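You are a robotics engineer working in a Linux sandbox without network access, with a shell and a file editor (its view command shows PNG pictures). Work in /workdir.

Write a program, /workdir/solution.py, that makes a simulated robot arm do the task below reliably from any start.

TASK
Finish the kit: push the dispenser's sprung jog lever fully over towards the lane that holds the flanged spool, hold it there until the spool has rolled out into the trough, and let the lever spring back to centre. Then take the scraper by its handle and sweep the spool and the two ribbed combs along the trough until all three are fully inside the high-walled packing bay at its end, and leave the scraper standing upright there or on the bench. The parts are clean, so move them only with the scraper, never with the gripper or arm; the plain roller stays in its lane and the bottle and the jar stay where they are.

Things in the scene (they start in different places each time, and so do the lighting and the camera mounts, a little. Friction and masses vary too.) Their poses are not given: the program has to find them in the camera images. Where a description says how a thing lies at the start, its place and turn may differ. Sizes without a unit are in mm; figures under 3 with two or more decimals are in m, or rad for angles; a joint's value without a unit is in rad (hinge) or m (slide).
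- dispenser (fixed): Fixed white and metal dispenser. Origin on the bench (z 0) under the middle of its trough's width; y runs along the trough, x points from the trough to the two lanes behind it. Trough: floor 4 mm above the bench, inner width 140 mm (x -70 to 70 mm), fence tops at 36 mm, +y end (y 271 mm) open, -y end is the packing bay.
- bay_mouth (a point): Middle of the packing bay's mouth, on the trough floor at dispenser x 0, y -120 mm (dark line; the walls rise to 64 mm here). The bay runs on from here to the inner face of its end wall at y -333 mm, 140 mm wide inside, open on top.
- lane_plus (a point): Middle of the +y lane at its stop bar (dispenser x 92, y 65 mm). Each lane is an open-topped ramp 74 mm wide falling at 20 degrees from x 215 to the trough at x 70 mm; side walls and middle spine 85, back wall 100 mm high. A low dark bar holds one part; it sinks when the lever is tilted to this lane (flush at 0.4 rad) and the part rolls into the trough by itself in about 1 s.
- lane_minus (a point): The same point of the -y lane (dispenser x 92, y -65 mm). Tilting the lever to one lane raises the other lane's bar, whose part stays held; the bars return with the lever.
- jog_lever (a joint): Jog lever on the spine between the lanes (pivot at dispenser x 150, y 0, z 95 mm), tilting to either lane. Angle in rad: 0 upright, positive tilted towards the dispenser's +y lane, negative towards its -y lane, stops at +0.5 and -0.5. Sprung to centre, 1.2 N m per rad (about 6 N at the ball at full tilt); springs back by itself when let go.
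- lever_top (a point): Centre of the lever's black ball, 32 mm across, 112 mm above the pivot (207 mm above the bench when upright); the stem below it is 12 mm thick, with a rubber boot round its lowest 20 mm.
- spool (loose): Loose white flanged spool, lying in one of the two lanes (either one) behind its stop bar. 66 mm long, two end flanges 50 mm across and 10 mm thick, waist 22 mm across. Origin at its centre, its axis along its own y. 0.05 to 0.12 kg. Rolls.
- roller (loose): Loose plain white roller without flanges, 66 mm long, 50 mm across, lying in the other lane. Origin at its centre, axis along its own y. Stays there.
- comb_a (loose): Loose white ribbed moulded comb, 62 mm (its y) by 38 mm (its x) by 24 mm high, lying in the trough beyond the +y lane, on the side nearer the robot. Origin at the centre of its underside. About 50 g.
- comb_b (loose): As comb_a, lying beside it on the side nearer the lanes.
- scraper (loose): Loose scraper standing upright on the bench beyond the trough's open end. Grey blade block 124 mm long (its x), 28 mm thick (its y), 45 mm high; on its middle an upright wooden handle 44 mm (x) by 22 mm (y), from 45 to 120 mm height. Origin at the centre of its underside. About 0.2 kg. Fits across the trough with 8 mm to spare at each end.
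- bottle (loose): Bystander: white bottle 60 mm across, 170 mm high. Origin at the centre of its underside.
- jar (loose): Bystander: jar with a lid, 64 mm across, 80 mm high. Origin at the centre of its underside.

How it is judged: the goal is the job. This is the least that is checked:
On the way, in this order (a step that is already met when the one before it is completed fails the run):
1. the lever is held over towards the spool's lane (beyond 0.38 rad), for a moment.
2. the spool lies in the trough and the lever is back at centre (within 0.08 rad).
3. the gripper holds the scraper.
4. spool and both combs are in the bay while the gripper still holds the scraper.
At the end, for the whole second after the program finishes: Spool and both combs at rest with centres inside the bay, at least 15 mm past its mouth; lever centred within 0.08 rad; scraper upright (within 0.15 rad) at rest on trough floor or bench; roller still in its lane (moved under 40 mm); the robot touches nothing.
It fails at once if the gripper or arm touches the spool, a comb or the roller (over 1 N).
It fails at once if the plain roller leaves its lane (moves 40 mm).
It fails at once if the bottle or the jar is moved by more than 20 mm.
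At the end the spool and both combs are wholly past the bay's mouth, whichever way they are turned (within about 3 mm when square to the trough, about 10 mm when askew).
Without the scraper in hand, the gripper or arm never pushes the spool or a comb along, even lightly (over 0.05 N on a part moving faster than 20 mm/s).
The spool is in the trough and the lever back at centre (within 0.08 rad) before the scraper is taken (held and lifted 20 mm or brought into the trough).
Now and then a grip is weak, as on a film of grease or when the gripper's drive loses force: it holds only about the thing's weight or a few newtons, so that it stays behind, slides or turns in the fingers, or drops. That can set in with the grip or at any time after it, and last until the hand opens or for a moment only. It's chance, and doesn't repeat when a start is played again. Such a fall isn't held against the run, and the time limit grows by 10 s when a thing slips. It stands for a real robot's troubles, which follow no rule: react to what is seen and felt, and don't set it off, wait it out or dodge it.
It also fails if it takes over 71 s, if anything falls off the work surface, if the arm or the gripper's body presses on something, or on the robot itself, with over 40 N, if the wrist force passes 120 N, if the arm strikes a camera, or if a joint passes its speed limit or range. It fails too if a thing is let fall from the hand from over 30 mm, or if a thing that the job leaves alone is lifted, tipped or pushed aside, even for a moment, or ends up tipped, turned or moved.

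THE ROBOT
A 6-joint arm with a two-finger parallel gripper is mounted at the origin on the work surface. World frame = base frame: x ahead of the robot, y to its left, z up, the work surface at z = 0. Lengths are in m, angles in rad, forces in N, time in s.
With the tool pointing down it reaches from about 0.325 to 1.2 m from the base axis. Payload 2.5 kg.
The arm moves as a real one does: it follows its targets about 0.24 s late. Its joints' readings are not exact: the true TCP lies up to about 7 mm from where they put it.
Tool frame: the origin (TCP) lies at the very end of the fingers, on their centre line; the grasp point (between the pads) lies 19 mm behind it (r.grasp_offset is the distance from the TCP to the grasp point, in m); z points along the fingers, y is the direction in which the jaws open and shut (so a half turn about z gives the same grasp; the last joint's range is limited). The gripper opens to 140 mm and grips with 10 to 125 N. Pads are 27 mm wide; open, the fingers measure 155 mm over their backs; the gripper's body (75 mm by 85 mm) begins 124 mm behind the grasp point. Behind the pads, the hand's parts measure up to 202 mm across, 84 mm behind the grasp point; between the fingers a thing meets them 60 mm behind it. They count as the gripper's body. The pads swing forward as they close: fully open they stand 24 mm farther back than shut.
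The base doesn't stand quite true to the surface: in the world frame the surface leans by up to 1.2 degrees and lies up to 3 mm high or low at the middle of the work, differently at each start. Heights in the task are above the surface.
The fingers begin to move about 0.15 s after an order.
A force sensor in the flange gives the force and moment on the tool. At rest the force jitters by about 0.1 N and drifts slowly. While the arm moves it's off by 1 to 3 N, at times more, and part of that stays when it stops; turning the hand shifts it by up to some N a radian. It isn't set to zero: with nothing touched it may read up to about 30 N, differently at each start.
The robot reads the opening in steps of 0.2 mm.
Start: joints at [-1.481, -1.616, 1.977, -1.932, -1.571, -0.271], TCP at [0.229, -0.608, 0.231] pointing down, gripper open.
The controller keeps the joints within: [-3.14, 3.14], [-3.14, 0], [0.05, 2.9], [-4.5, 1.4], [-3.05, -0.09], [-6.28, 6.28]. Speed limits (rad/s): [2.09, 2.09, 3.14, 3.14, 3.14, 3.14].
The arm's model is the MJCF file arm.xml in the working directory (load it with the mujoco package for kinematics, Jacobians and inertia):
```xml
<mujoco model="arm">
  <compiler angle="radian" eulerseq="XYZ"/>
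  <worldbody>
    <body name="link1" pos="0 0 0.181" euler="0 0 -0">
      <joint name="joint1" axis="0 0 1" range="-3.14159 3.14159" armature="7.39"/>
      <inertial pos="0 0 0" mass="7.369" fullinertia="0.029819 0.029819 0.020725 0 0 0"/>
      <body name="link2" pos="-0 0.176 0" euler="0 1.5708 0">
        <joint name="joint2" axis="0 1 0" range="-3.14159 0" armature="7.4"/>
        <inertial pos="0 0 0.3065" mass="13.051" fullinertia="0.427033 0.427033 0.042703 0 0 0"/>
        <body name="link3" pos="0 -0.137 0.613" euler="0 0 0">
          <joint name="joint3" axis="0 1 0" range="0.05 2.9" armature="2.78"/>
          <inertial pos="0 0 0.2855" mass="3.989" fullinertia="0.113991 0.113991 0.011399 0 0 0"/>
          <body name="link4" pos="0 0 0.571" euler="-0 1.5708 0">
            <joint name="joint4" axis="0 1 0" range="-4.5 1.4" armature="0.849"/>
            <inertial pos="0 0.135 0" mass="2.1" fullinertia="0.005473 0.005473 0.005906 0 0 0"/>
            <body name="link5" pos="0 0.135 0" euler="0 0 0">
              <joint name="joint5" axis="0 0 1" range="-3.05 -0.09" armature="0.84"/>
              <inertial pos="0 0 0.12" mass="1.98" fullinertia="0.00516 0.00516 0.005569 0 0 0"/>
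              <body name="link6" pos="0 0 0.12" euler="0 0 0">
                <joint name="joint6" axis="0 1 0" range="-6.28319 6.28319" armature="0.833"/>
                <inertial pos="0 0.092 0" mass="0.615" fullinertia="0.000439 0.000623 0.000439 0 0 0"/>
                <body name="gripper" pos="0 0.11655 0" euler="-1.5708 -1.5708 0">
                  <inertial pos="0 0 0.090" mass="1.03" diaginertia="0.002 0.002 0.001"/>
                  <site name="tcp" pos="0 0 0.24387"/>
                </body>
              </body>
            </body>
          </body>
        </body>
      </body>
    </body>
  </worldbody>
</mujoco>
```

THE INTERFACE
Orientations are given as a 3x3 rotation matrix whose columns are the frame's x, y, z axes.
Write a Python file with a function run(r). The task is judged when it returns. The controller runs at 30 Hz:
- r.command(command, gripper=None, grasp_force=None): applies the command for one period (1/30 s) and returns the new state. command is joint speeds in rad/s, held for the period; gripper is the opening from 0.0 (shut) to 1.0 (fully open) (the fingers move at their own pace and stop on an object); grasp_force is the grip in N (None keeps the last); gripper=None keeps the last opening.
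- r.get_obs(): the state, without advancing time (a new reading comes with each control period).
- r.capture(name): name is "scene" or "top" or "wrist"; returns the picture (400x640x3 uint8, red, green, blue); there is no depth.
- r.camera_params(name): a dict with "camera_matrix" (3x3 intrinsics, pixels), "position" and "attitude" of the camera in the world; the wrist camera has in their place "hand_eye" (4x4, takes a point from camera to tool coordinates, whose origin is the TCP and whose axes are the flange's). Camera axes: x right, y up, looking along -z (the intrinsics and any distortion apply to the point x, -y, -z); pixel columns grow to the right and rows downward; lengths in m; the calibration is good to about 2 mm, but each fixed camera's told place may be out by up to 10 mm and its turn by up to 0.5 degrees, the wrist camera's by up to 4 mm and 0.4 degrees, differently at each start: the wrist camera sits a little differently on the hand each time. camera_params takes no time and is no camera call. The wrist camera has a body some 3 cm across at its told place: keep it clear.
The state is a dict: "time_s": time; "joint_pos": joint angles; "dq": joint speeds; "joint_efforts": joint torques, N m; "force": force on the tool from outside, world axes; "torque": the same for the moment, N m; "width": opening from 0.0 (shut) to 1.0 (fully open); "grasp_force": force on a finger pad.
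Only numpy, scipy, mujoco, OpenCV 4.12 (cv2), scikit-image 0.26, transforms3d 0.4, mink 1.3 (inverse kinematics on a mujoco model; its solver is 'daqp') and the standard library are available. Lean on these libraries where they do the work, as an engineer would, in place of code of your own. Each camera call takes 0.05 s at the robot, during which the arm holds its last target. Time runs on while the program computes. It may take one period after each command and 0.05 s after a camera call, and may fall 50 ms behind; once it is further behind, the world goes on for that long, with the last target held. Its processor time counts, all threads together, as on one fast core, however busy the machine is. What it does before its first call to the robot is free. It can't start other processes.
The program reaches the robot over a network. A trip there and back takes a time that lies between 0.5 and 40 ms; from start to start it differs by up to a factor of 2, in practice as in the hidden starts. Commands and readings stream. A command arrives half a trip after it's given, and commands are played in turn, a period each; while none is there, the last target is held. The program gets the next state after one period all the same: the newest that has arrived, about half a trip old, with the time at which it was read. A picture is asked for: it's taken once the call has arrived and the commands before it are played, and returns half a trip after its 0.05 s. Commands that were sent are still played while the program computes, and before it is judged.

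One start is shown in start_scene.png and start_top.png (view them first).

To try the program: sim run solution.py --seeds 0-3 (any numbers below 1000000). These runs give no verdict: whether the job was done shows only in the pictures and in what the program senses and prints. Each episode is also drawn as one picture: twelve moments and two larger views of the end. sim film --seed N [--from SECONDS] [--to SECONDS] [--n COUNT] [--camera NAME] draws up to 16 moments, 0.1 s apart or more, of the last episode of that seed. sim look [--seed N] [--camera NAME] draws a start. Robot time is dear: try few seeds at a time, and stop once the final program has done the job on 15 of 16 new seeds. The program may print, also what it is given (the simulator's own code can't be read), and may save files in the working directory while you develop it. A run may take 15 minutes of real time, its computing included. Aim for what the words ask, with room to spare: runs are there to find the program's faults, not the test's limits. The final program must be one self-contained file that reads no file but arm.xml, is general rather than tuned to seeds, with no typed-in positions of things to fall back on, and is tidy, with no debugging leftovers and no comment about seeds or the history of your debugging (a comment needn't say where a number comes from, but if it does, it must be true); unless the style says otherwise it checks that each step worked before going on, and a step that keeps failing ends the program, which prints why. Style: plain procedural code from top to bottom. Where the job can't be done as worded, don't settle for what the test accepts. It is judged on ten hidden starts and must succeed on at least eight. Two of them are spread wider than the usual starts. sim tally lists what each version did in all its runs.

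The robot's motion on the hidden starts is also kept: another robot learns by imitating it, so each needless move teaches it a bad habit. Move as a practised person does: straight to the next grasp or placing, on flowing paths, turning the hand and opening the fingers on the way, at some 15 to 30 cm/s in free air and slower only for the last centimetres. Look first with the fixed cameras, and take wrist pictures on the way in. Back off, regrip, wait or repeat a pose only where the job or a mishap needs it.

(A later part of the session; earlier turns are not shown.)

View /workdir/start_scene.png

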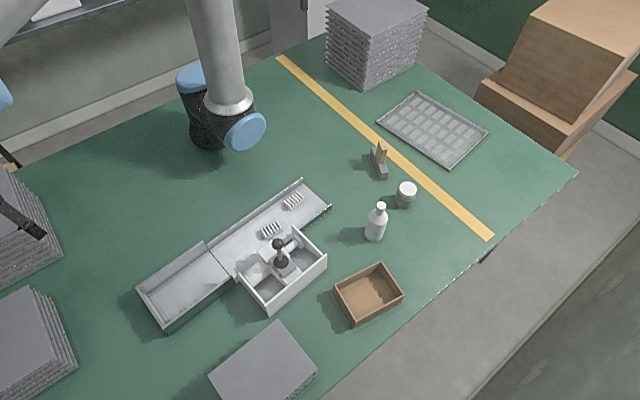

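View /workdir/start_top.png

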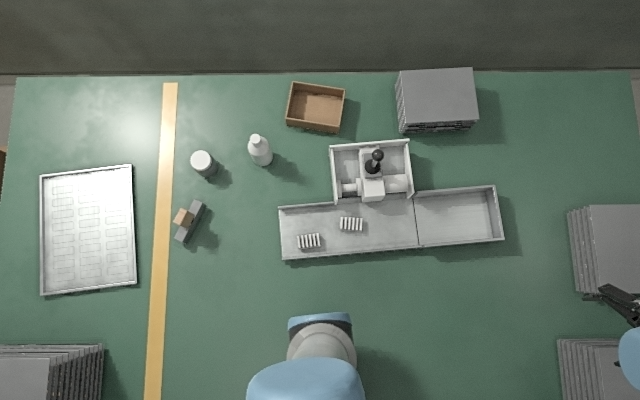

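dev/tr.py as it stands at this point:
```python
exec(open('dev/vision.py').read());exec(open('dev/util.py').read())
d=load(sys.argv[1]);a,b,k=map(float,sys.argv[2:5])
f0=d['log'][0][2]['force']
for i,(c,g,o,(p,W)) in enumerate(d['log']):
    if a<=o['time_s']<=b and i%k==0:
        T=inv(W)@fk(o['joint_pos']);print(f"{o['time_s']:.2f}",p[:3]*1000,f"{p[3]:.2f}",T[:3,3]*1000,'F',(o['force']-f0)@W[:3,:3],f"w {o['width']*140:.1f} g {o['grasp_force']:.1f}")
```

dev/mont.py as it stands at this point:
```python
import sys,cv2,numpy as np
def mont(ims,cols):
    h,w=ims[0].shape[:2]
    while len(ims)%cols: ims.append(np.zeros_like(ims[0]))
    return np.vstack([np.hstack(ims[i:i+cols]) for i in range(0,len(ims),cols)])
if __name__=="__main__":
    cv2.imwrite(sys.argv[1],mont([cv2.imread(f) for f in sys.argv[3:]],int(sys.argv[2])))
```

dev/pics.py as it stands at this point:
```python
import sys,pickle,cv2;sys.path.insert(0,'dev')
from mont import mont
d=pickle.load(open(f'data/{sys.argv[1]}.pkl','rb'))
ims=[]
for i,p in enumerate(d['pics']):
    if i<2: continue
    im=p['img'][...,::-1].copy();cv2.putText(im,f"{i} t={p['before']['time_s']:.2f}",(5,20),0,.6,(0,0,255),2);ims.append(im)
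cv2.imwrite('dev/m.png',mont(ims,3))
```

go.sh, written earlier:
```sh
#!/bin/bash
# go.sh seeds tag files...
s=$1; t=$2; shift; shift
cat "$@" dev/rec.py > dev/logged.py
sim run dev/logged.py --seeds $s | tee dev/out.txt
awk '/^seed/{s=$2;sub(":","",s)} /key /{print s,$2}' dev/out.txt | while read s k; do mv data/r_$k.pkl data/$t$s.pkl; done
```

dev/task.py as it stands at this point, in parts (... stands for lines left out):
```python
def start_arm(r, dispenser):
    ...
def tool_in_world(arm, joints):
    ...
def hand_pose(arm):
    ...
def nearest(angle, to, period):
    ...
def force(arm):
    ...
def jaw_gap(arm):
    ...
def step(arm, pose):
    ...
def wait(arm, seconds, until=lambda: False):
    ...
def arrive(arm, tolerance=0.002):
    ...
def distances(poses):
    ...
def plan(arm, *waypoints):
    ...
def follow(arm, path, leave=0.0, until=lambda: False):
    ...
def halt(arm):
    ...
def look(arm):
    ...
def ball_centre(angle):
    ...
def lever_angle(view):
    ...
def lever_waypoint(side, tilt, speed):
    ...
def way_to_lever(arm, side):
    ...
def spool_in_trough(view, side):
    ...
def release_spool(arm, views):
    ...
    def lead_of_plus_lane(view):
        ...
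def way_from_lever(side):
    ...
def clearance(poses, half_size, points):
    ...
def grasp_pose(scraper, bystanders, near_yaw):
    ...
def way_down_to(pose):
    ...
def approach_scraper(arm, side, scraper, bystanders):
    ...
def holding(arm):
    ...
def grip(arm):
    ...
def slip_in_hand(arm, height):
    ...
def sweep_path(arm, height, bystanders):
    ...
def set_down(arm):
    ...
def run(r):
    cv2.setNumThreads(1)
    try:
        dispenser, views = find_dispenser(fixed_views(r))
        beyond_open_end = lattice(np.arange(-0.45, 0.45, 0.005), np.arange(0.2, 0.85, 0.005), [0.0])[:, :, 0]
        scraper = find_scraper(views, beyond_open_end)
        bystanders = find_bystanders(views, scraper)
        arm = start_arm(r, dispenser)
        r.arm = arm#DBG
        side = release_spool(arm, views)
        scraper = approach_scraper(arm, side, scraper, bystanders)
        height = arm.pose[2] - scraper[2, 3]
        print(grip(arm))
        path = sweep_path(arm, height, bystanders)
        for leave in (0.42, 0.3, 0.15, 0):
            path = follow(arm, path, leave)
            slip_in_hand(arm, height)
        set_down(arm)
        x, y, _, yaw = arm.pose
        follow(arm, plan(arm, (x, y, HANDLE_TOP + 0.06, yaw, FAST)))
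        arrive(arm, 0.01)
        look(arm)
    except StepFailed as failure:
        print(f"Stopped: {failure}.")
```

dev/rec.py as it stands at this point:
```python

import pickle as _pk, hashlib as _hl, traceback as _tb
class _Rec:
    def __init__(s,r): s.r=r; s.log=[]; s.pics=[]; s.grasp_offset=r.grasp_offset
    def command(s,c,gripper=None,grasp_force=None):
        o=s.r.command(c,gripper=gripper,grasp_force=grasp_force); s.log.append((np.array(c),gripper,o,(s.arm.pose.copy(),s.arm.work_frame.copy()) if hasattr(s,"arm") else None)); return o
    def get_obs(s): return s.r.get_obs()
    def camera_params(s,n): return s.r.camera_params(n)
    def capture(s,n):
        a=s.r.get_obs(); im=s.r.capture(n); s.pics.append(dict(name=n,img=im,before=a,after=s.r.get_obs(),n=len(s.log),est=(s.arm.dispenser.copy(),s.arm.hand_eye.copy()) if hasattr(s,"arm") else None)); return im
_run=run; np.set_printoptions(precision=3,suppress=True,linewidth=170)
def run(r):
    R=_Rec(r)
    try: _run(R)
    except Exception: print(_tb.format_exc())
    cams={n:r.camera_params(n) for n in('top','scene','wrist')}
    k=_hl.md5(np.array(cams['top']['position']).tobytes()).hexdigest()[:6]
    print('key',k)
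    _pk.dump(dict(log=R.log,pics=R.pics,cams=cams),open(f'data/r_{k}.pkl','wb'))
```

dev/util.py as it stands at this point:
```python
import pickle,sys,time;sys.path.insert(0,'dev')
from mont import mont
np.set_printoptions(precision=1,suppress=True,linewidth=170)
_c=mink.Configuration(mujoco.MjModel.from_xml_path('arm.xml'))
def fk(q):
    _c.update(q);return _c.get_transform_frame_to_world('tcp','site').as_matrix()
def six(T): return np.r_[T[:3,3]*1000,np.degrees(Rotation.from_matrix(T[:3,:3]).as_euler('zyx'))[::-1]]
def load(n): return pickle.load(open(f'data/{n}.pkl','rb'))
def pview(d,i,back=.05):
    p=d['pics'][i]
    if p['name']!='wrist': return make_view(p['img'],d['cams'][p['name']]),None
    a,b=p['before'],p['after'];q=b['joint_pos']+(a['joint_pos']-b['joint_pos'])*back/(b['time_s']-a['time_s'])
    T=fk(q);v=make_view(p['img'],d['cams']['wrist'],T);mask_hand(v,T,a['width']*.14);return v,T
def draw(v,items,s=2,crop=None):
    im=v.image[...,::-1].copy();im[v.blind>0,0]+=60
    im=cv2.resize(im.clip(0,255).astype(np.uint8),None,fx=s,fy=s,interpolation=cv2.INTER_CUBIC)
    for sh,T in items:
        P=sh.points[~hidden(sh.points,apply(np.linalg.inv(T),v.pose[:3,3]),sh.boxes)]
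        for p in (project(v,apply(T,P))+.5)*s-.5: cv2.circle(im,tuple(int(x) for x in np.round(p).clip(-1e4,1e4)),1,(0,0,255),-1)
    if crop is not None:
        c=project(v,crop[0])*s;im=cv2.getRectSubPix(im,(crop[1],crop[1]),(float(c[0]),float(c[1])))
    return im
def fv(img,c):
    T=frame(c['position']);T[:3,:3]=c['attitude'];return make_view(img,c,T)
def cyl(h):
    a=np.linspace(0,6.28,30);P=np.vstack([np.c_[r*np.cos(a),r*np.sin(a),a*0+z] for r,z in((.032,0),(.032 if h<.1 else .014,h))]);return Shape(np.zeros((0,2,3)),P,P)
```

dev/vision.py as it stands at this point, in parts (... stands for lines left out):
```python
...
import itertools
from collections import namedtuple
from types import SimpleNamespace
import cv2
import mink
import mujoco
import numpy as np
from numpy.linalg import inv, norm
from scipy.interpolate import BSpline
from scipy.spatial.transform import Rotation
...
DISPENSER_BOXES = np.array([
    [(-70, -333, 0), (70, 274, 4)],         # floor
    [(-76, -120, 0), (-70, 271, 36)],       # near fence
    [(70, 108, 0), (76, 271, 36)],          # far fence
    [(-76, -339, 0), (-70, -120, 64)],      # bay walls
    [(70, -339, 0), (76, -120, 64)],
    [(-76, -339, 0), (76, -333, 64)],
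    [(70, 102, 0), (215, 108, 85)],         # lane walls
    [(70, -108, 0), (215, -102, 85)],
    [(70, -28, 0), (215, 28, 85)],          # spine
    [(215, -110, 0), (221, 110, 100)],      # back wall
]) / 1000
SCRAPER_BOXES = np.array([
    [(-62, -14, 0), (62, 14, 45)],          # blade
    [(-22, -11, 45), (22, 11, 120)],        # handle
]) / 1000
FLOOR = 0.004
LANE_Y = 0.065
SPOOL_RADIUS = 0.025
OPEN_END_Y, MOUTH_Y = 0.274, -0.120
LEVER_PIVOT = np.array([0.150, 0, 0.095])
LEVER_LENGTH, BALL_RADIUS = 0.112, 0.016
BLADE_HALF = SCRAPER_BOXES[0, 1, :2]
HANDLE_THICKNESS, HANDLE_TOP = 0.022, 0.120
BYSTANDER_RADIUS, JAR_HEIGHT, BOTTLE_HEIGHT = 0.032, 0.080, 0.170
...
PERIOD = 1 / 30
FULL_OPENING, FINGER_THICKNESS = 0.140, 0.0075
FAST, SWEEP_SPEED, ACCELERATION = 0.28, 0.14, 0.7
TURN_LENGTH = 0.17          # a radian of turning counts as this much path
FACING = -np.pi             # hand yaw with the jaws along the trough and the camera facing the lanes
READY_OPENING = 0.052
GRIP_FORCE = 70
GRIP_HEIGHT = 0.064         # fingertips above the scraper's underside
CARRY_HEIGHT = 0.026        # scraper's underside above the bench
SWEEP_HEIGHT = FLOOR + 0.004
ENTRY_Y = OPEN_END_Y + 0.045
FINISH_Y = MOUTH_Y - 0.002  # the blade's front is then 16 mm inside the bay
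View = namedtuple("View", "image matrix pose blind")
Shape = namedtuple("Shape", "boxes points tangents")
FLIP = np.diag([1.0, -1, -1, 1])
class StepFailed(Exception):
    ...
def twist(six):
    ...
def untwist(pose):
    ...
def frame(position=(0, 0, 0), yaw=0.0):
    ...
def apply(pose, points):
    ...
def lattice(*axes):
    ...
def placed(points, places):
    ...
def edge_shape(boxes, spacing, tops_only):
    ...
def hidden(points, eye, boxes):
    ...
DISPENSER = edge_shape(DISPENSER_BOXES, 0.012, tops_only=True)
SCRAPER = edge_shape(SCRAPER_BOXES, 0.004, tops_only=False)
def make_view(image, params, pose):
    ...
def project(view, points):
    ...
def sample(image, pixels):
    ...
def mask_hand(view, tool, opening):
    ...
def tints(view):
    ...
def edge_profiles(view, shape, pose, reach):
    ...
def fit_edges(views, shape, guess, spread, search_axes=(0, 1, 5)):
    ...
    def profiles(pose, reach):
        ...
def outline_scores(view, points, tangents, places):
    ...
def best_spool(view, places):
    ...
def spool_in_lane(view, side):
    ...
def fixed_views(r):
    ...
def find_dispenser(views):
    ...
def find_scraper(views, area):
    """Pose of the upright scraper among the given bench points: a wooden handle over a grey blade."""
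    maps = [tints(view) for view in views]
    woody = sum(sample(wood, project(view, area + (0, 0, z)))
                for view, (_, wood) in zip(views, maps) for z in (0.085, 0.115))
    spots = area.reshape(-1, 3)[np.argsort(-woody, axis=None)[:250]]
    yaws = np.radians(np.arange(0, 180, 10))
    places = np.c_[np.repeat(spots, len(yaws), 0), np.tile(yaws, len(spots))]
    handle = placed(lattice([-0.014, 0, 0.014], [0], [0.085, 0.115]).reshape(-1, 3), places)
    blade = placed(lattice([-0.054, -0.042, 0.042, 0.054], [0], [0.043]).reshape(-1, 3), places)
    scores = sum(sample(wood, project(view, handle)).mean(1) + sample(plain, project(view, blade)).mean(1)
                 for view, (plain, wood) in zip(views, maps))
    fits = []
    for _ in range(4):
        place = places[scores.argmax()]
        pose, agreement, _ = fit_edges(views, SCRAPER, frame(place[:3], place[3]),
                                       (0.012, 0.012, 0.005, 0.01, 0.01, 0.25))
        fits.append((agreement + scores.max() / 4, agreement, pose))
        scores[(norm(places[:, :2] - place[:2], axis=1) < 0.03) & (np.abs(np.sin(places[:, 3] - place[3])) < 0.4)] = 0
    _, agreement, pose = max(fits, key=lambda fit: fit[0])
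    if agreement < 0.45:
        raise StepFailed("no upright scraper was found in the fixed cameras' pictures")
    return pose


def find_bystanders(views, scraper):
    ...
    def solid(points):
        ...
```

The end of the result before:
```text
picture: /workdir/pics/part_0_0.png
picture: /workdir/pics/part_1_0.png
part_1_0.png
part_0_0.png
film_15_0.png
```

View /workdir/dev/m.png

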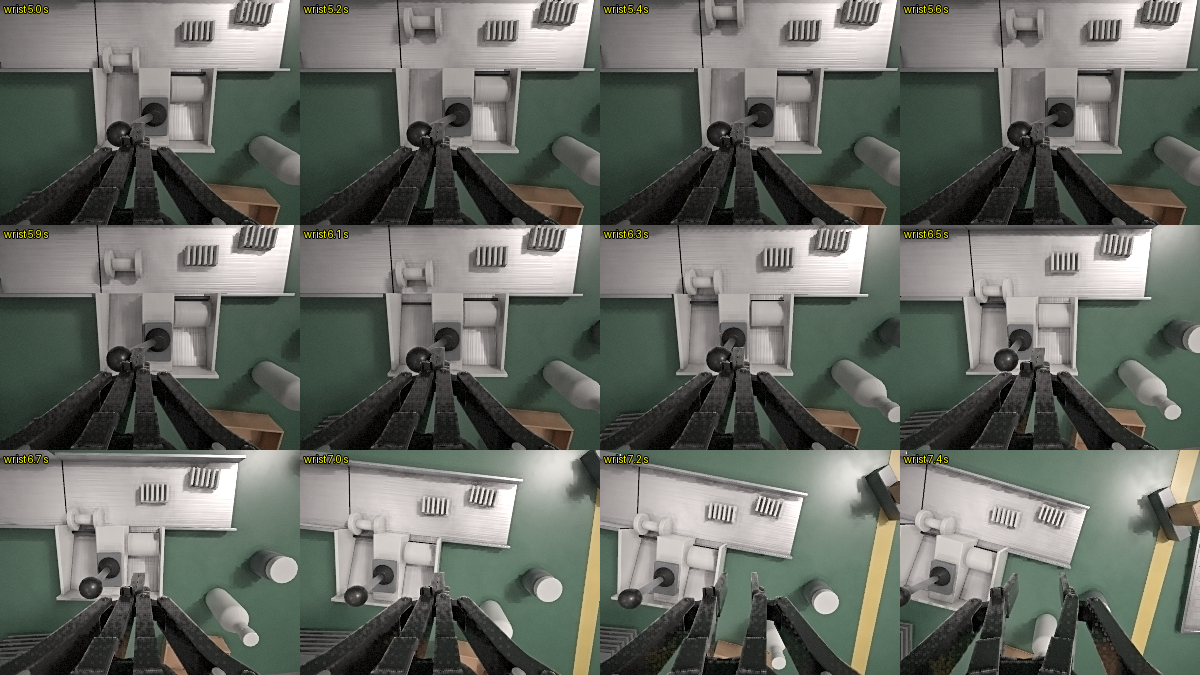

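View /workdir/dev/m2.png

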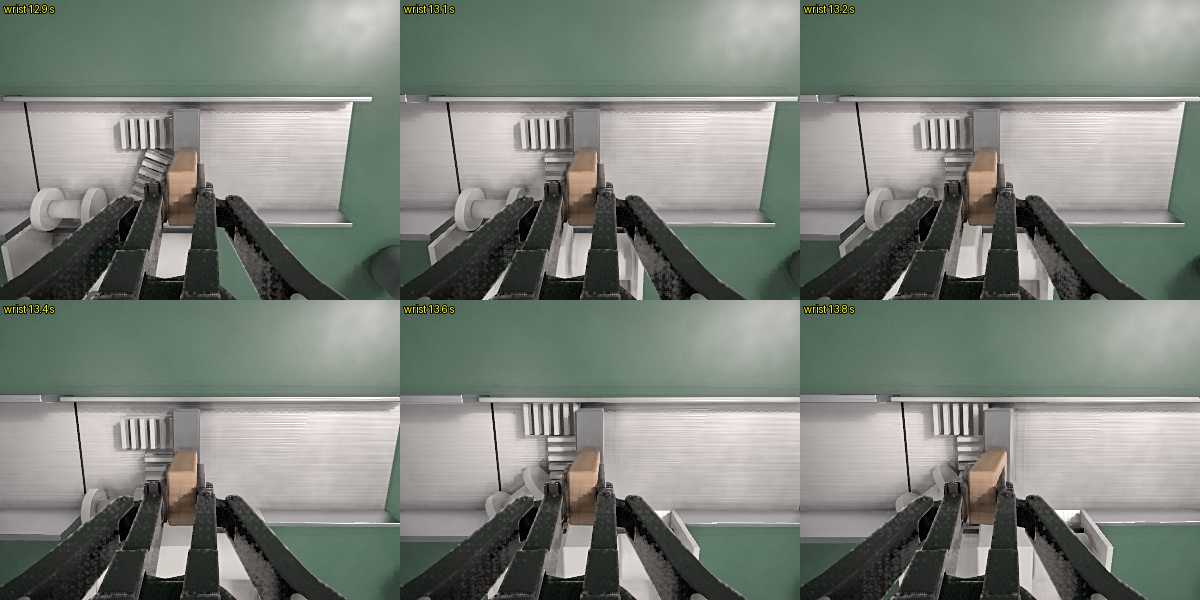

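```bash
cd /workdir; python - <<'E'
s=open('dev/task.py').read()
s=s.replace('''            path = follow(arm, path, leave)
            slip_in_hand(arm, height)
''','''            path = follow(arm, path, leave, lambda: norm(force(arm) - free) > 14)
            if norm(force(arm) - free) > 14:
                print('JAM', force(arm) - free); halt(arm); wait(arm, .5); look(arm); return
            slip_in_hand(arm, height)
            print('  trough', spool_in_trough(look(arm), side)) if leave == .3 else 0
''').replace("        path = sweep_path(arm, height, bystanders)\n","        path = sweep_path(arm, height, bystanders)\n        free = force(arm)\n")
open('dev/task.py','w').write(s)
s=open('dev/rec.py').read().replace("except Exception","except BaseException");open('dev/rec.py','w').write(s)
E
rm data/a0.pkl; dev/go.sh 2,3,6,8,11 a dev/vision.py dev/task.py | grep -v ' look '
```

```text
seed 2: ran (13.42 s, 1.38 s of it while the program computed)
  peaks (forces smoothed over 0.04 s; joint_speed as a share of its limit): {'wrist_N': 36.23, 'joint_speed': 0.51}
  printed:
      lanes [(104, 0.24), (109, 0.4)]
      lanes [(112, 0.23), (108, 0.66)]
      lanes [(104, 0.21), (108, 0.61)]
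      lever [-0.53  -0.001] 0.4 0.26
      spool (array([-0.008, -0.065,  0.029,  0.   ]), np.float64(0.5024131857636267)) (array([ 0.106, -0.07 ,  0.045, -0.06 ]), np.float64(0.1395088761807236))
      lever [-0.01  0.  ] 0.44 0.28
      trough (array([ 0.05 , -0.063,  0.029,  0.   ]), np.float64(0.46747101612708))
      scraper [-218.1  565.     1.8    2.1   -0.8 2996.5] 0.8516483516483516 [-0.221  0.566  0.064 -3.225]
    True
    JAM [  4.125   2.133 -14.303]
    key c80cd0
seed 3: ran (1.91 s, 0.5 s of it while the program computed)
  peaks (forces smoothed over 0.04 s; joint_speed as a share of its limit): {'wrist_N': 0.04, 'joint_speed': 0.0}
  printed:
    Stopped: no upright scraper was found in the fixed cameras' pictures.
    key 7d6e78
seed 6: ran (13.17 s, 2.18 s of it while the program computed)
  peaks (forces smoothed over 0.04 s; joint_speed as a share of its limit): {'wrist_N': 30.93, 'joint_speed': 0.46}
  printed:
      lanes [(112, 0.51), (109, 0.21)]
      lanes [(110, 0.42), (107, 0.33)]
      lanes [(111, 0.48), (112, 0.21)]
      lever [0.5   0.002] 0.37 0.17
      spool (array([-0.008,  0.069,  0.029, -0.12 ]), np.float64(0.5332944706238559)) (array([ 0.104,  0.064,  0.045, -0.06 ]), np.float64(0.10940631933961098))
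      lever [-0.01   0.002] 0.38 0.2
      trough (array([-0.006,  0.071,  0.029, -0.12 ]), np.float64(0.5483754566656319))
      scraper [-143.3  401.4   -1.     1.3   -0.9 2388. ] 0.7533333333333333 [-0.143  0.401  0.063 -3.88 ]
    True
    JAM [  2.436   0.951 -15.067]
    key f8fce5
seed 8: ran (12.72 s, 1.54 s of it while the program computed)
  peaks (forces smoothed over 0.04 s; joint_speed as a share of its limit): {'wrist_N': 26.14, 'joint_speed': 0.44}
  printed:
      lanes [(104, 0.49), (112, 0.23)]
      lanes [(109, 0.49), (110, 0.23)]
      lanes [(109, 0.51), (104, 0.19)]
      lever [ 0.48  -0.002] 0.4 0.23
      spool (array([-0.008,  0.069,  0.029, -0.12 ]), np.float64(0.6386724188712896)) (array([ 0.11 ,  0.059,  0.045, -0.06 ]), np.float64(0.18638898519723177))
      lever [-0.02  0.  ] 0.38 0.18
      trough (array([-0.006,  0.069,  0.029, -0.12 ]), np.float64(0.6184848291975992))
      scraper [ -5.8 457.2  -1.6   7.    2.4 732.5] 0.9333333333333333 [-0.007  0.454  0.063 -2.389]
    True
    JAM [ -2.341   9.    -12.164]
    key 3976a0
seed 11: ran (12.47 s, 1.95 s of it while the program computed)
  peaks (forces smoothed over 0.04 s; joint_speed as a share of its limit): {'wrist_N': 36.35, 'joint_speed': 0.49}
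  printed:
      lanes [(106, 0.55), (112, 0.19)]
      lanes [(108, 0.58), (112, 0.2)]
      lanes [(109, 0.44), (106, 0.15)]
      lever [ 0.46  -0.002] 0.43 0.25
      spool (array([-0.014,  0.067,  0.029, -0.12 ]), np.float64(0.4455393117001133)) (array([0.104, 0.059, 0.045, 0.   ]), np.float64(0.15159106189261964))
      lever [-0.03  -0.001] 0.37 0.19
      trough (array([-0.014,  0.071,  0.029, -0.12 ]), np.float64(0.4571489956362417))
      scraper [-129.9  327.5   -1.1    2.4   -2.1  548.3] 0.8227848101265823 [-0.129  0.325  0.064 -2.602]
    True
    JAM [  2.803   4.694 -13.277]
    key e895df
seed 2 drawn, picture: /workdir/pics/film_20_2.png
seed 6 drawn, picture: /workdir/pics/film_20_6.png
seed 8 drawn, picture: /workdir/pics/film_20_8.png
seed 11 drawn, picture: /workdir/pics/film_20_11.png
5 run
```

```bash
cd /workdir; export OMP_NUM_THREADS=1 OPENBLAS_NUM_THREADS=1; python dev/tr.py a6 4.6 6.8 2; python dev/tr.py a6 8.6 30 2
cat > dev/pics.py <<'E'
import sys,pickle,cv2;sys.path.insert(0,'dev')
from mont import mont
ims=[]
for a in sys.argv[1:]:
  n,_,sel=a.partition(':')
  d=pickle.load(open(f'data/{n}.pkl','rb'))
  for i in (map(int,sel.split(',')) if sel else range(2,len(d['pics']))):
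    p=d['pics'][i];im=p['img'][...,::-1].copy();cv2.putText(im,f"{n} {i} t={p['before']['time_s']:.2f}",(5,20),0,.6,(0,0,255),2);ims.append(im)
cv2.imwrite('dev/m.png',mont(ims,3))
E
python dev/pics.py a6 a2:-1 a3:0,1
```

View /workdir/dev/m.png

```text
4.68 [147.1 -66.7 192.7] -3.14 [ 135.7 -109.7  199.6] F [-0.3 -6.3  0.2] w 0.0 g 0.0
4.75 [148.8 -54.7 190.8] -3.14 [138. -98. 197.] F [ 0.6 -7.1  0.9] w 0.0 g 0.0
4.82 [149.8 -45.6 189.9] -3.14 [140.4 -86.2 194.8] F [ 1.8 -5.5  0.3] w 0.0 g 0.0
4.88 [150.  -38.1 190.6] -3.14 [142.7 -74.7 192.9] F [ 1.7 -5.2 -0.6] w 0.0 g 0.0
4.95 [150.  -29.2 191. ] -3.14 [144.6 -64.1 191.6] F [ 0.7 -5.8 -0.1] w 0.0 g 0.0
5.02 [150. -22. 191.] -3.14 [146.2 -54.  191. ] F [ 1.4 -5.1  0.5] w 0.0 g 0.0
5.08 [150.  -15.3 190.6] -3.14 [147.4 -44.7 190.8] F [ 1.7 -6.8 -0.5] w 0.0 g 0.0
5.15 [150.   -8.7 190. ] -3.14 [148.2 -36.1 190.7] F [ 1.7 -6.  -0.8] w 0.0 g 0.0
5.22 [150.   -2.3 189.1] -3.14 [148.8 -28.1 190.5] F [-0.3 -6.  -0.7] w 0.0 g 0.0
5.28 [150.    3.6 187.9] -3.14 [149.2 -20.7 190.2] F [ 0.2 -7.   0.9] w -0.0 g 0.7
5.35 [150.    8.9 186.5] -3.14 [149.6 -13.7 189.8] F [ 0.6 -7.8  1.5] w -0.0 g 0.9
5.42 [150.   13.6 185. ] -3.14 [149.8  -7.2 189.1] F [ 1.  -8.8  2. ] w -0.0 g 1.1
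5.48 [150.   17.6 183.7] -3.14 [150.   -1.2 188.1] F [ 1.3 -9.7  3.3] w -0.0 g 1.3
5.55 [150.   21.  182.5] -3.14 [150.1   4.3 187. ] F [  0.8 -10.    4.4] w -0.0 g 1.4
5.62 [150.   23.7 181.5] -3.14 [150.2   9.2 185.9] F [ 1.5 -8.6  4.2] w -0.0 g 1.5
5.68 [150.   25.8 180.5] -3.14 [150.2  13.5 184.7] F [ 0.4 -9.7  4.5] w -0.0 g 1.8
5.75 [150.   27.4 179.6] -3.14 [150.3  17.2 183.7] F [-0.8 -9.4  4.5] w -0.0 g 1.9
5.82 [150.   28.9 178.8] -3.14 [150.3  20.3 182.6] F [ -0.3 -10.5   4.5] w -0.0 g 2.0
5.88 [150.   30.3 178. ] -3.14 [150.3  22.8 181.6] F [  2.1 -10.8   0.6] w -0.0 g 2.4
5.95 [150.   31.6 177.2] -3.14 [150.3  25.  180.7] F [ 0.8 -9.9  4.4] w -0.0 g 2.1
6.02 [150.   32.9 176.5] -3.14 [150.4  26.9 179.8] F [ -0.1 -10.7   4.6] w -0.0 g 2.1
6.08 [150.   34.1 175.8] -3.14 [150.4  28.6 179. ] F [  0.1 -12.3   8. ] w -0.0 g 3.2
6.15 [150.2  32.8 176.5] -3.14 [150.6  29.4 178.7] F [ -5.8 -22.3  17.1] w -0.0 g 8.4
6.22 [150.5  29.1 178.8] -3.14 [150.8  29.8 178.6] F [ -9.6 -28.1  21.7] w -0.0 g 11.3
6.40 [150.5  28.3 179.1] -3.14 [150.5  29.2 178.8] F [ -6.9 -20.1  11.4] w -0.0 g 7.0
6.47 [150.4  24.7 180.5] -3.14 [150.1  29.  178.8] F [ -5.3 -16.8   8.3] w -0.0 g 5.2
6.53 [150.3  18.1 182.8] -3.14 [149.8  28.5 178.9] F [ -3.3 -10.4   2.8] w -0.0 g 2.2
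6.60 [150.2   9.2 185.7] -3.14 [149.6  26.5 179.5] F [ -2.2 -10.    2.1] w -0.0 g 2.0
6.67 [150.1   0.2 188. ] -3.14 [149.5  22.7 180.8] F [-3.3 -9.3  1.2] w -0.0 g 1.9
6.73 [150.   -9.  189.8] -3.14 [149.4  17.2 182.4] F [-2.5 -8.4 -1.3] w -0.0 g 1.9
6.80 [149.6 -17.9 191.2] -3.14 [149.4  10.4 184.2] F [ 0.  -8.4 -2.5] w -0.0 g 1.6
8.60 [-62.  240.6 248.3] -3.58 [-32.3 184.2 248.2] F [-1.2 -6.9  0.4] w 49.4 g 0.0
8.67 [-70.4 257.2 247.9] -3.62 [-40.1 200.1 248.3] F [ 0.1 -7.9  0.7] w 52.1 g 0.0
8.73 [-78.8 273.8 247.2] -3.65 [-48.2 216.3 248.2] F [-0.5 -7.1  1.4] w 52.1 g 0.0
8.80 [-87.1 290.3 246.2] -3.68 [-56.3 232.6 248. ] F [ 0.1 -7.7 -0.9] w 52.1 g 0.0
8.87 [-95.5 306.7 244.8] -3.71 [-64.5 249.  247.6] F [-0.  -8.3  1.3] w 52.1 g 0.0
8.93 [-103.7  323.   243. ] -3.74 [-72.8 265.4 247. ] F [-1.8 -7.2 -0.5] w 52.1 g 0.0
9.00 [-111.9  339.1  240.6] -3.77 [-81.  281.8 246.1] F [-0.1 -6.6  1.9] w 52.1 g 0.0
9.07 [-119.9  354.9  237.4] -3.80 [-89.2 298.2 244.8] F [-0.2 -7.8  0.7] w 52.1 g 0.0
9.13 [-127.7  370.2  233. ] -3.82 [-97.4 314.4 243. ] F [-1.6 -8.   1. ] w 52.1 g 0.0
9.20 [-134.1  383.   227.6] -3.85 [-105.5  330.3  240.7] F [-0.9 -8.7  2.4] w 52.1 g 0.0
9.27 [-138.9  392.3  221.3] -3.86 [-113.3  345.7  237.5] F [-1.2 -8.3 -1.1] w 52.1 g 0.0
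9.33 [-141.7  398.   214.7] -3.87 [-120.5  359.8  233.5] F [ 0.4 -7.7 -0.3] w 52.1 g 0.0
9.40 [-143.   400.4  207.6] -3.88 [-126.9  371.8  228.6] F [-0.2 -6.4 -0.5] w 52.1 g 0.0
9.47 [-143.1  400.6  197.6] -3.88 [-132.   381.4  223.1] F [-2.1 -6.4  0.6] w 52.1 g 0.0
9.60 [-143.1  400.7  184.8] -3.88 [-138.4  392.9  210.4] F [-2.  -6.8  0.6] w 52.1 g 0.0
9.67 [-143.1  401.   171.5] -3.89 [-140.  396.  204.] F [-1.2 -7.   0.7] w 52.1 g 0.0
9.73 [-143.2  401.2  158.2] -3.89 [-141.   398.   195.8] F [-3.1 -7.2  0.5] w 52.1 g 0.0
9.80 [-143.2  401.3  145.2] -3.89 [-141.6  399.4  186. ] F [-1.2 -7.1  1.8] w 52.1 g 0.0
9.87 [-143.2  401.3  132.4] -3.90 [-141.9  400.3  175. ] F [-2.2 -6.5 -0.2] w 52.1 g 0.0
9.93 [-143.2  401.3  120.1] -3.90 [-142.1  400.9  163.2] F [-2.6 -7.   1.1] w 52.1 g 0.0
10.00 [-143.2  401.3  108.7] -3.90 [-142.3  401.2  151.1] F [-2.1 -7.  -0.6] w 52.1 g 0.0
10.07 [-143.2  401.3   98.3] -3.90 [-142.4  401.4  139. ] F [-2.3 -6.8  1.6] w 52.1 g 0.0
10.13 [-143.2  401.3   89. ] -3.90 [-142.4  401.6  127.2] F [-0.9 -7.4  1.3] w 52.1 g 0.0
10.20 [-143.2  401.3   80.8] -3.90 [-142.5  401.6  116. ] F [-1.2 -8.3 -0. ] w 52.1 g 0.0
10.27 [-143.2  401.3   73.5] -3.90 [-142.6  401.6  105.5] F [-1.5 -7.3  0.3] w 52.1 g 0.0
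10.33 [-143.2  401.3   67.4] -3.90 [-142.7  401.6   95.9] F [-1.8 -7.9 -0.5] w 52.1 g 0.0
10.40 [-143.2  401.3   63.9] -3.90 [-142.8  401.5   87.3] F [-3.  -7.5 -0.6] w 52.1 g 0.0
10.47 [-143.2  401.3   63. ] -3.90 [-142.9  401.5   79.9] F [-1.5 -6.5 -0.4] w 52.1 g 0.0
10.53 [-143.2  401.3   63. ] -3.90 [-143.   401.4   74.1] F [-1.2 -6.8 -0.9] w 52.1 g 0.0
10.60 [-143.2  401.3   63. ] -3.90 [-143.2  401.3   70. ] F [-1.8 -7.8 -0.1] w 52.1 g 0.0
10.67 [-143.2  401.3   63. ] -3.90 [-143.2  401.3   67.4] F [-2.2 -7.9 -0.2] w 52.1 g 0.0
10.73 [-143.2  401.3   63. ] -3.90 [-143.2  401.3   65.7] F [-2.2 -7.4 -0.1] w 52.1 g 0.0
10.80 [-143.2  401.3   63. ] -3.90 [-143.2  401.3   64.6] F [-2.3 -7.5 -0.1] w 44.1 g 0.0
10.87 [-143.2  401.3   63. ] -3.90 [-143.2  401.3   64. ] F [-1.9 -7.4  0.4] w 27.5 g 0.0
10.93 [-143.2  401.3   63.7] -3.90 [-143.   401.5   63.8] F [-3.5 -8.3  5.3] w 21.1 g 68.6
11.00 [-142.8  401.1   67.6] -3.89 [-142.9  401.5   63.9] F [-4.4 -9.   8.2] w 21.1 g 69.3
11.07 [-142.3  401.    68.4] -3.89 [-143.2  401.3   64.1] F [-2.7 -7.7 -2.1] w 21.1 g 68.1
11.13 [-143.   401.5   63.9] -3.89 [-143.1  401.1   65.2] F [-1.9 -8.1 -0.9] w 21.1 g 68.1
11.20 [-143.   401.5   63.9] -3.89 [-142.8  401.2   65.7] F [-1.2 -7.7 -1.2] w 21.1 g 68.1
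11.27 [-143.   401.5   63.9] -3.89 [-142.9  401.3   65.3] F [-1.5 -7.9 -1.4] w 21.1 g 68.1
11.33 [-143.   401.5   63.9] -3.89 [-143.   401.3   64.9] F [-1.5 -7.5 -1.4] w 21.1 g 68.1
11.40 [-143.   401.5   63.9] -3.89 [-143.   401.3   64.5] F [-1.9 -7.7 -1.3] w 21.1 g 68.1
11.47 [-143.   401.5   63.9] -3.89 [-143.1  401.3   64.2] F [-1.8 -7.5 -0.9] w 21.1 g 68.1
11.53 [-143.   401.5   63.9] -3.89 [-143.1  401.4   64.1] F [-1.4 -7.7 -1.3] w 21.1 g 68.1
11.60 [-143.   401.5   63.9] -3.89 [-143.1  401.4   64. ] F [-1.7 -7.6 -1.5] w 21.1 g 68.1
11.67 [-143.   401.5   63.9] -3.89 [-143.1  401.4   63.9] F [-1.5 -8.   0.1] w 21.1 g 68.1
```

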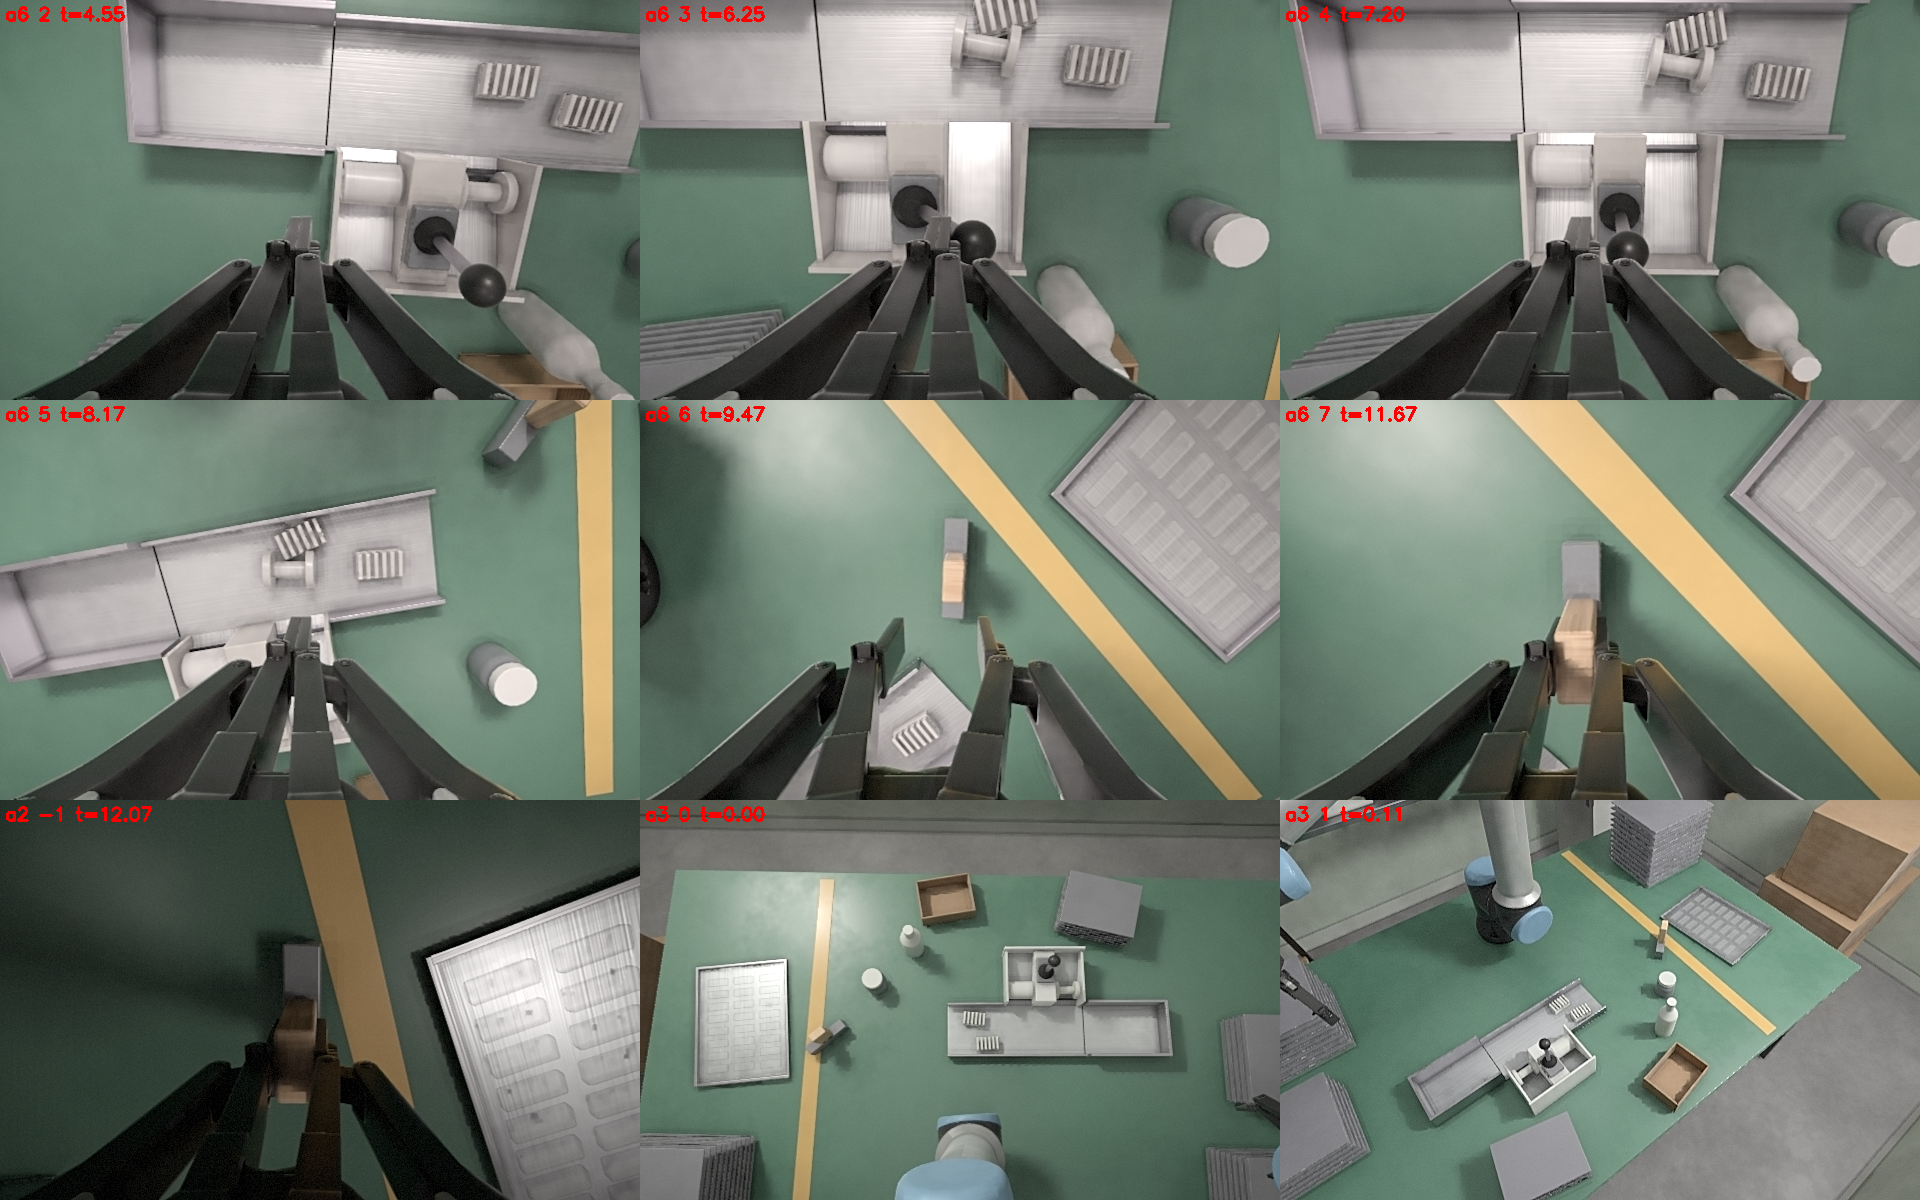

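```bash
cd /workdir; python - <<'E'
s=open('dev/vision.py').read()
old=s[s.index("    spots = area.reshape"):s.index("    yaws = np.radians(np.arange(0, 180")]
s=s.replace(old,'''    woody = cv2.morphologyEx(woody, cv2.MORPH_TOPHAT, np.ones((13, 13)))
    woody *= woody >= 0.8 * cv2.dilate(woody, np.ones((7, 7)))
    spots = []
    for _ in range(12):
        near = np.flatnonzero(np.abs(area - area.reshape(-1, 3)[woody.argmax()]).max(2) < 0.028)
        spots.extend(area.reshape(-1, 3)[near[np.argsort(-woody.flat[near])[:20]]])
        woody.flat[near] = 0
'''.replace("    woody *= woody >= 0.8 * cv2.dilate(woody, np.ones((7, 7)))\n",""))
open('dev/vision.py','w').write(s)
E
cat > dev/p3.py <<'E'
def run(r):
    import time
    cv2.setNumThreads(1)
    v=fixed_views(r);t=time.process_time();w=time.thread_time()
    dispenser, views = find_dispenser(v);print('cpu',time.process_time()-t,time.thread_time()-w)
    print(untwist(find_scraper(views, lattice(np.arange(-0.45, 0.45, 0.005), np.arange(0.2, 0.85, 0.005), [0.0])[:, :, 0])),time.process_time()-t,time.thread_time()-w)
    arm = start_arm(r, dispenser); r.arm=arm;print(time.process_time()-t,time.thread_time()-w,arm.state['time_s'])
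    side=1 if sum(spool_in_lane(v,1)[1]-spool_in_lane(v,-1)[1] for v in views)>0 else -1
    arm.opening=0
    way=way_to_lever(arm,side)[:-3]+[lever_waypoint(side,t,s) for t,s in((.28,.01),(.3,.006),(.45,.006))]
    path=follow(arm,plan(arm,(0.13, -0.17, 0.245, FACING, FAST),*way),until=lambda: arm.pose[1] > -0.085);look(arm)
    path=follow(arm,path,.016)
    n=0
    while n<14:
        t=arm.state['time_s']
        if len(path)>1: path=follow(arm,path,until=lambda:arm.state['time_s']>t+.15)
        else: wait(arm,.15)
        v=look(arm);a,b=spool_in_trough(v,side);n+=b>.35 or n>0 or len(path)<2
        l=best_spool(v,np.array([(x,side*.065+y,.0306+(x-.07)*.364,0) for x in np.arange(.07,.112,.001) for y in(-.002,0,.002)]))
        print('S',round(arm.state['time_s'],2),round(lever_angle(v),2),round(a[0]*1000),round(b,2),'lane',round(l[0][0]*1000),round(l[1],2))
E
dev/go.sh 0,3 slow dev/vision.py dev/task.py dev/p3.py | grep -v ' look \|lever'
```

```text
seed 0: ran (10.14 s, 0.74 s of it while the program computed)
  peaks (forces smoothed over 0.04 s; joint_speed as a share of its limit): {'wrist_N': 5.33, 'joint_speed': 0.5}
  printed:
    cpu 2.7536878010000008 2.7535011060000008
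    [-0.108  0.458  0.004  0.002  0.001  0.833] 4.1723283659999995 4.171090399
    4.1784173959999995 4.176526313999999 0.65
    S 5.11 -0.3 58 0.19 lane 97 0.5
    S 5.33 -0.32 60 0.17 lane 94 0.51
    S 5.56 -0.34 58 0.18 lane 93 0.5
    S 5.79 -0.35 64 0.24 lane 75 0.45
    S 6.02 -0.36 -2 0.49 lane 80 0.17
    S 6.24 -0.38 -36 0.46 lane 80 0.19
    S 6.47 -0.39 -14 0.5 lane 80 0.19
    S 6.7 -0.41 6 0.51 lane 80 0.17
    S 6.93 -0.42 24 0.46 lane 80 0.2
    S 7.17 -0.43 40 0.49 lane 73 0.25
    S 7.36 -0.44 52 0.48 lane 74 0.38
    S 7.55 -0.45 62 0.48 lane 80 0.35
    S 7.82 -0.45 58 0.48 lane 79 0.37
    S 8.01 -0.45 52 0.43 lane 73 0.34
    S 8.2 -0.45 46 0.45 lane 70 0.31
    S 8.4 -0.45 40 0.45 lane 80 0.24
    S 8.59 -0.45 36 0.47 lane 80 0.26
    S 8.78 -0.45 34 0.47 lane 80 0.18
    key 5caa10
seed 3: ran (9.79 s, 0.68 s of it while the program computed)
  peaks (forces smoothed over 0.04 s; joint_speed as a share of its limit): {'wrist_N': 5.58, 'joint_speed': 0.49}
  printed:
    cpu 4.974257107000001 4.9728167459999995
    [-0.023  0.606  0.003  0.    -0.001  2.236] 7.448718055 7.448496244999999
    7.45610567 7.454337232 0.5167
    S 5.0 -0.31 60 0.18 lane 96 0.63
    S 5.23 -0.33 58 0.19 lane 94 0.63
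    S 5.46 -0.34 66 0.24 lane 88 0.65
    S 5.68 -0.35 28 0.55 lane 81 0.29
    S 5.92 -0.37 -42 0.43 lane 80 0.17
    S 6.14 -0.38 -18 0.58 lane 100 0.15
    S 6.37 -0.4 6 0.58 lane 81 0.16
    S 6.6 -0.41 28 0.58 lane 81 0.18
    S 6.84 -0.43 48 0.57 lane 70 0.4
    S 7.07 -0.45 66 0.59 lane 70 0.36
    S 7.26 -0.45 56 0.62 lane 79 0.34
    S 7.53 -0.46 42 0.59 lane 70 0.31
    S 7.72 -0.46 34 0.6 lane 70 0.23
    S 7.91 -0.46 26 0.59 lane 80 0.19
    S 8.11 -0.46 20 0.59 lane 99 0.17
    S 8.3 -0.46 14 0.59 lane 80 0.17
    S 8.49 -0.46 10 0.56 lane 80 0.17
    key 7d6e78
seed 0 drawn, picture: /workdir/pics/film_22_0.png
seed 3 drawn, picture: /workdir/pics/film_22_3.png
2 run
```

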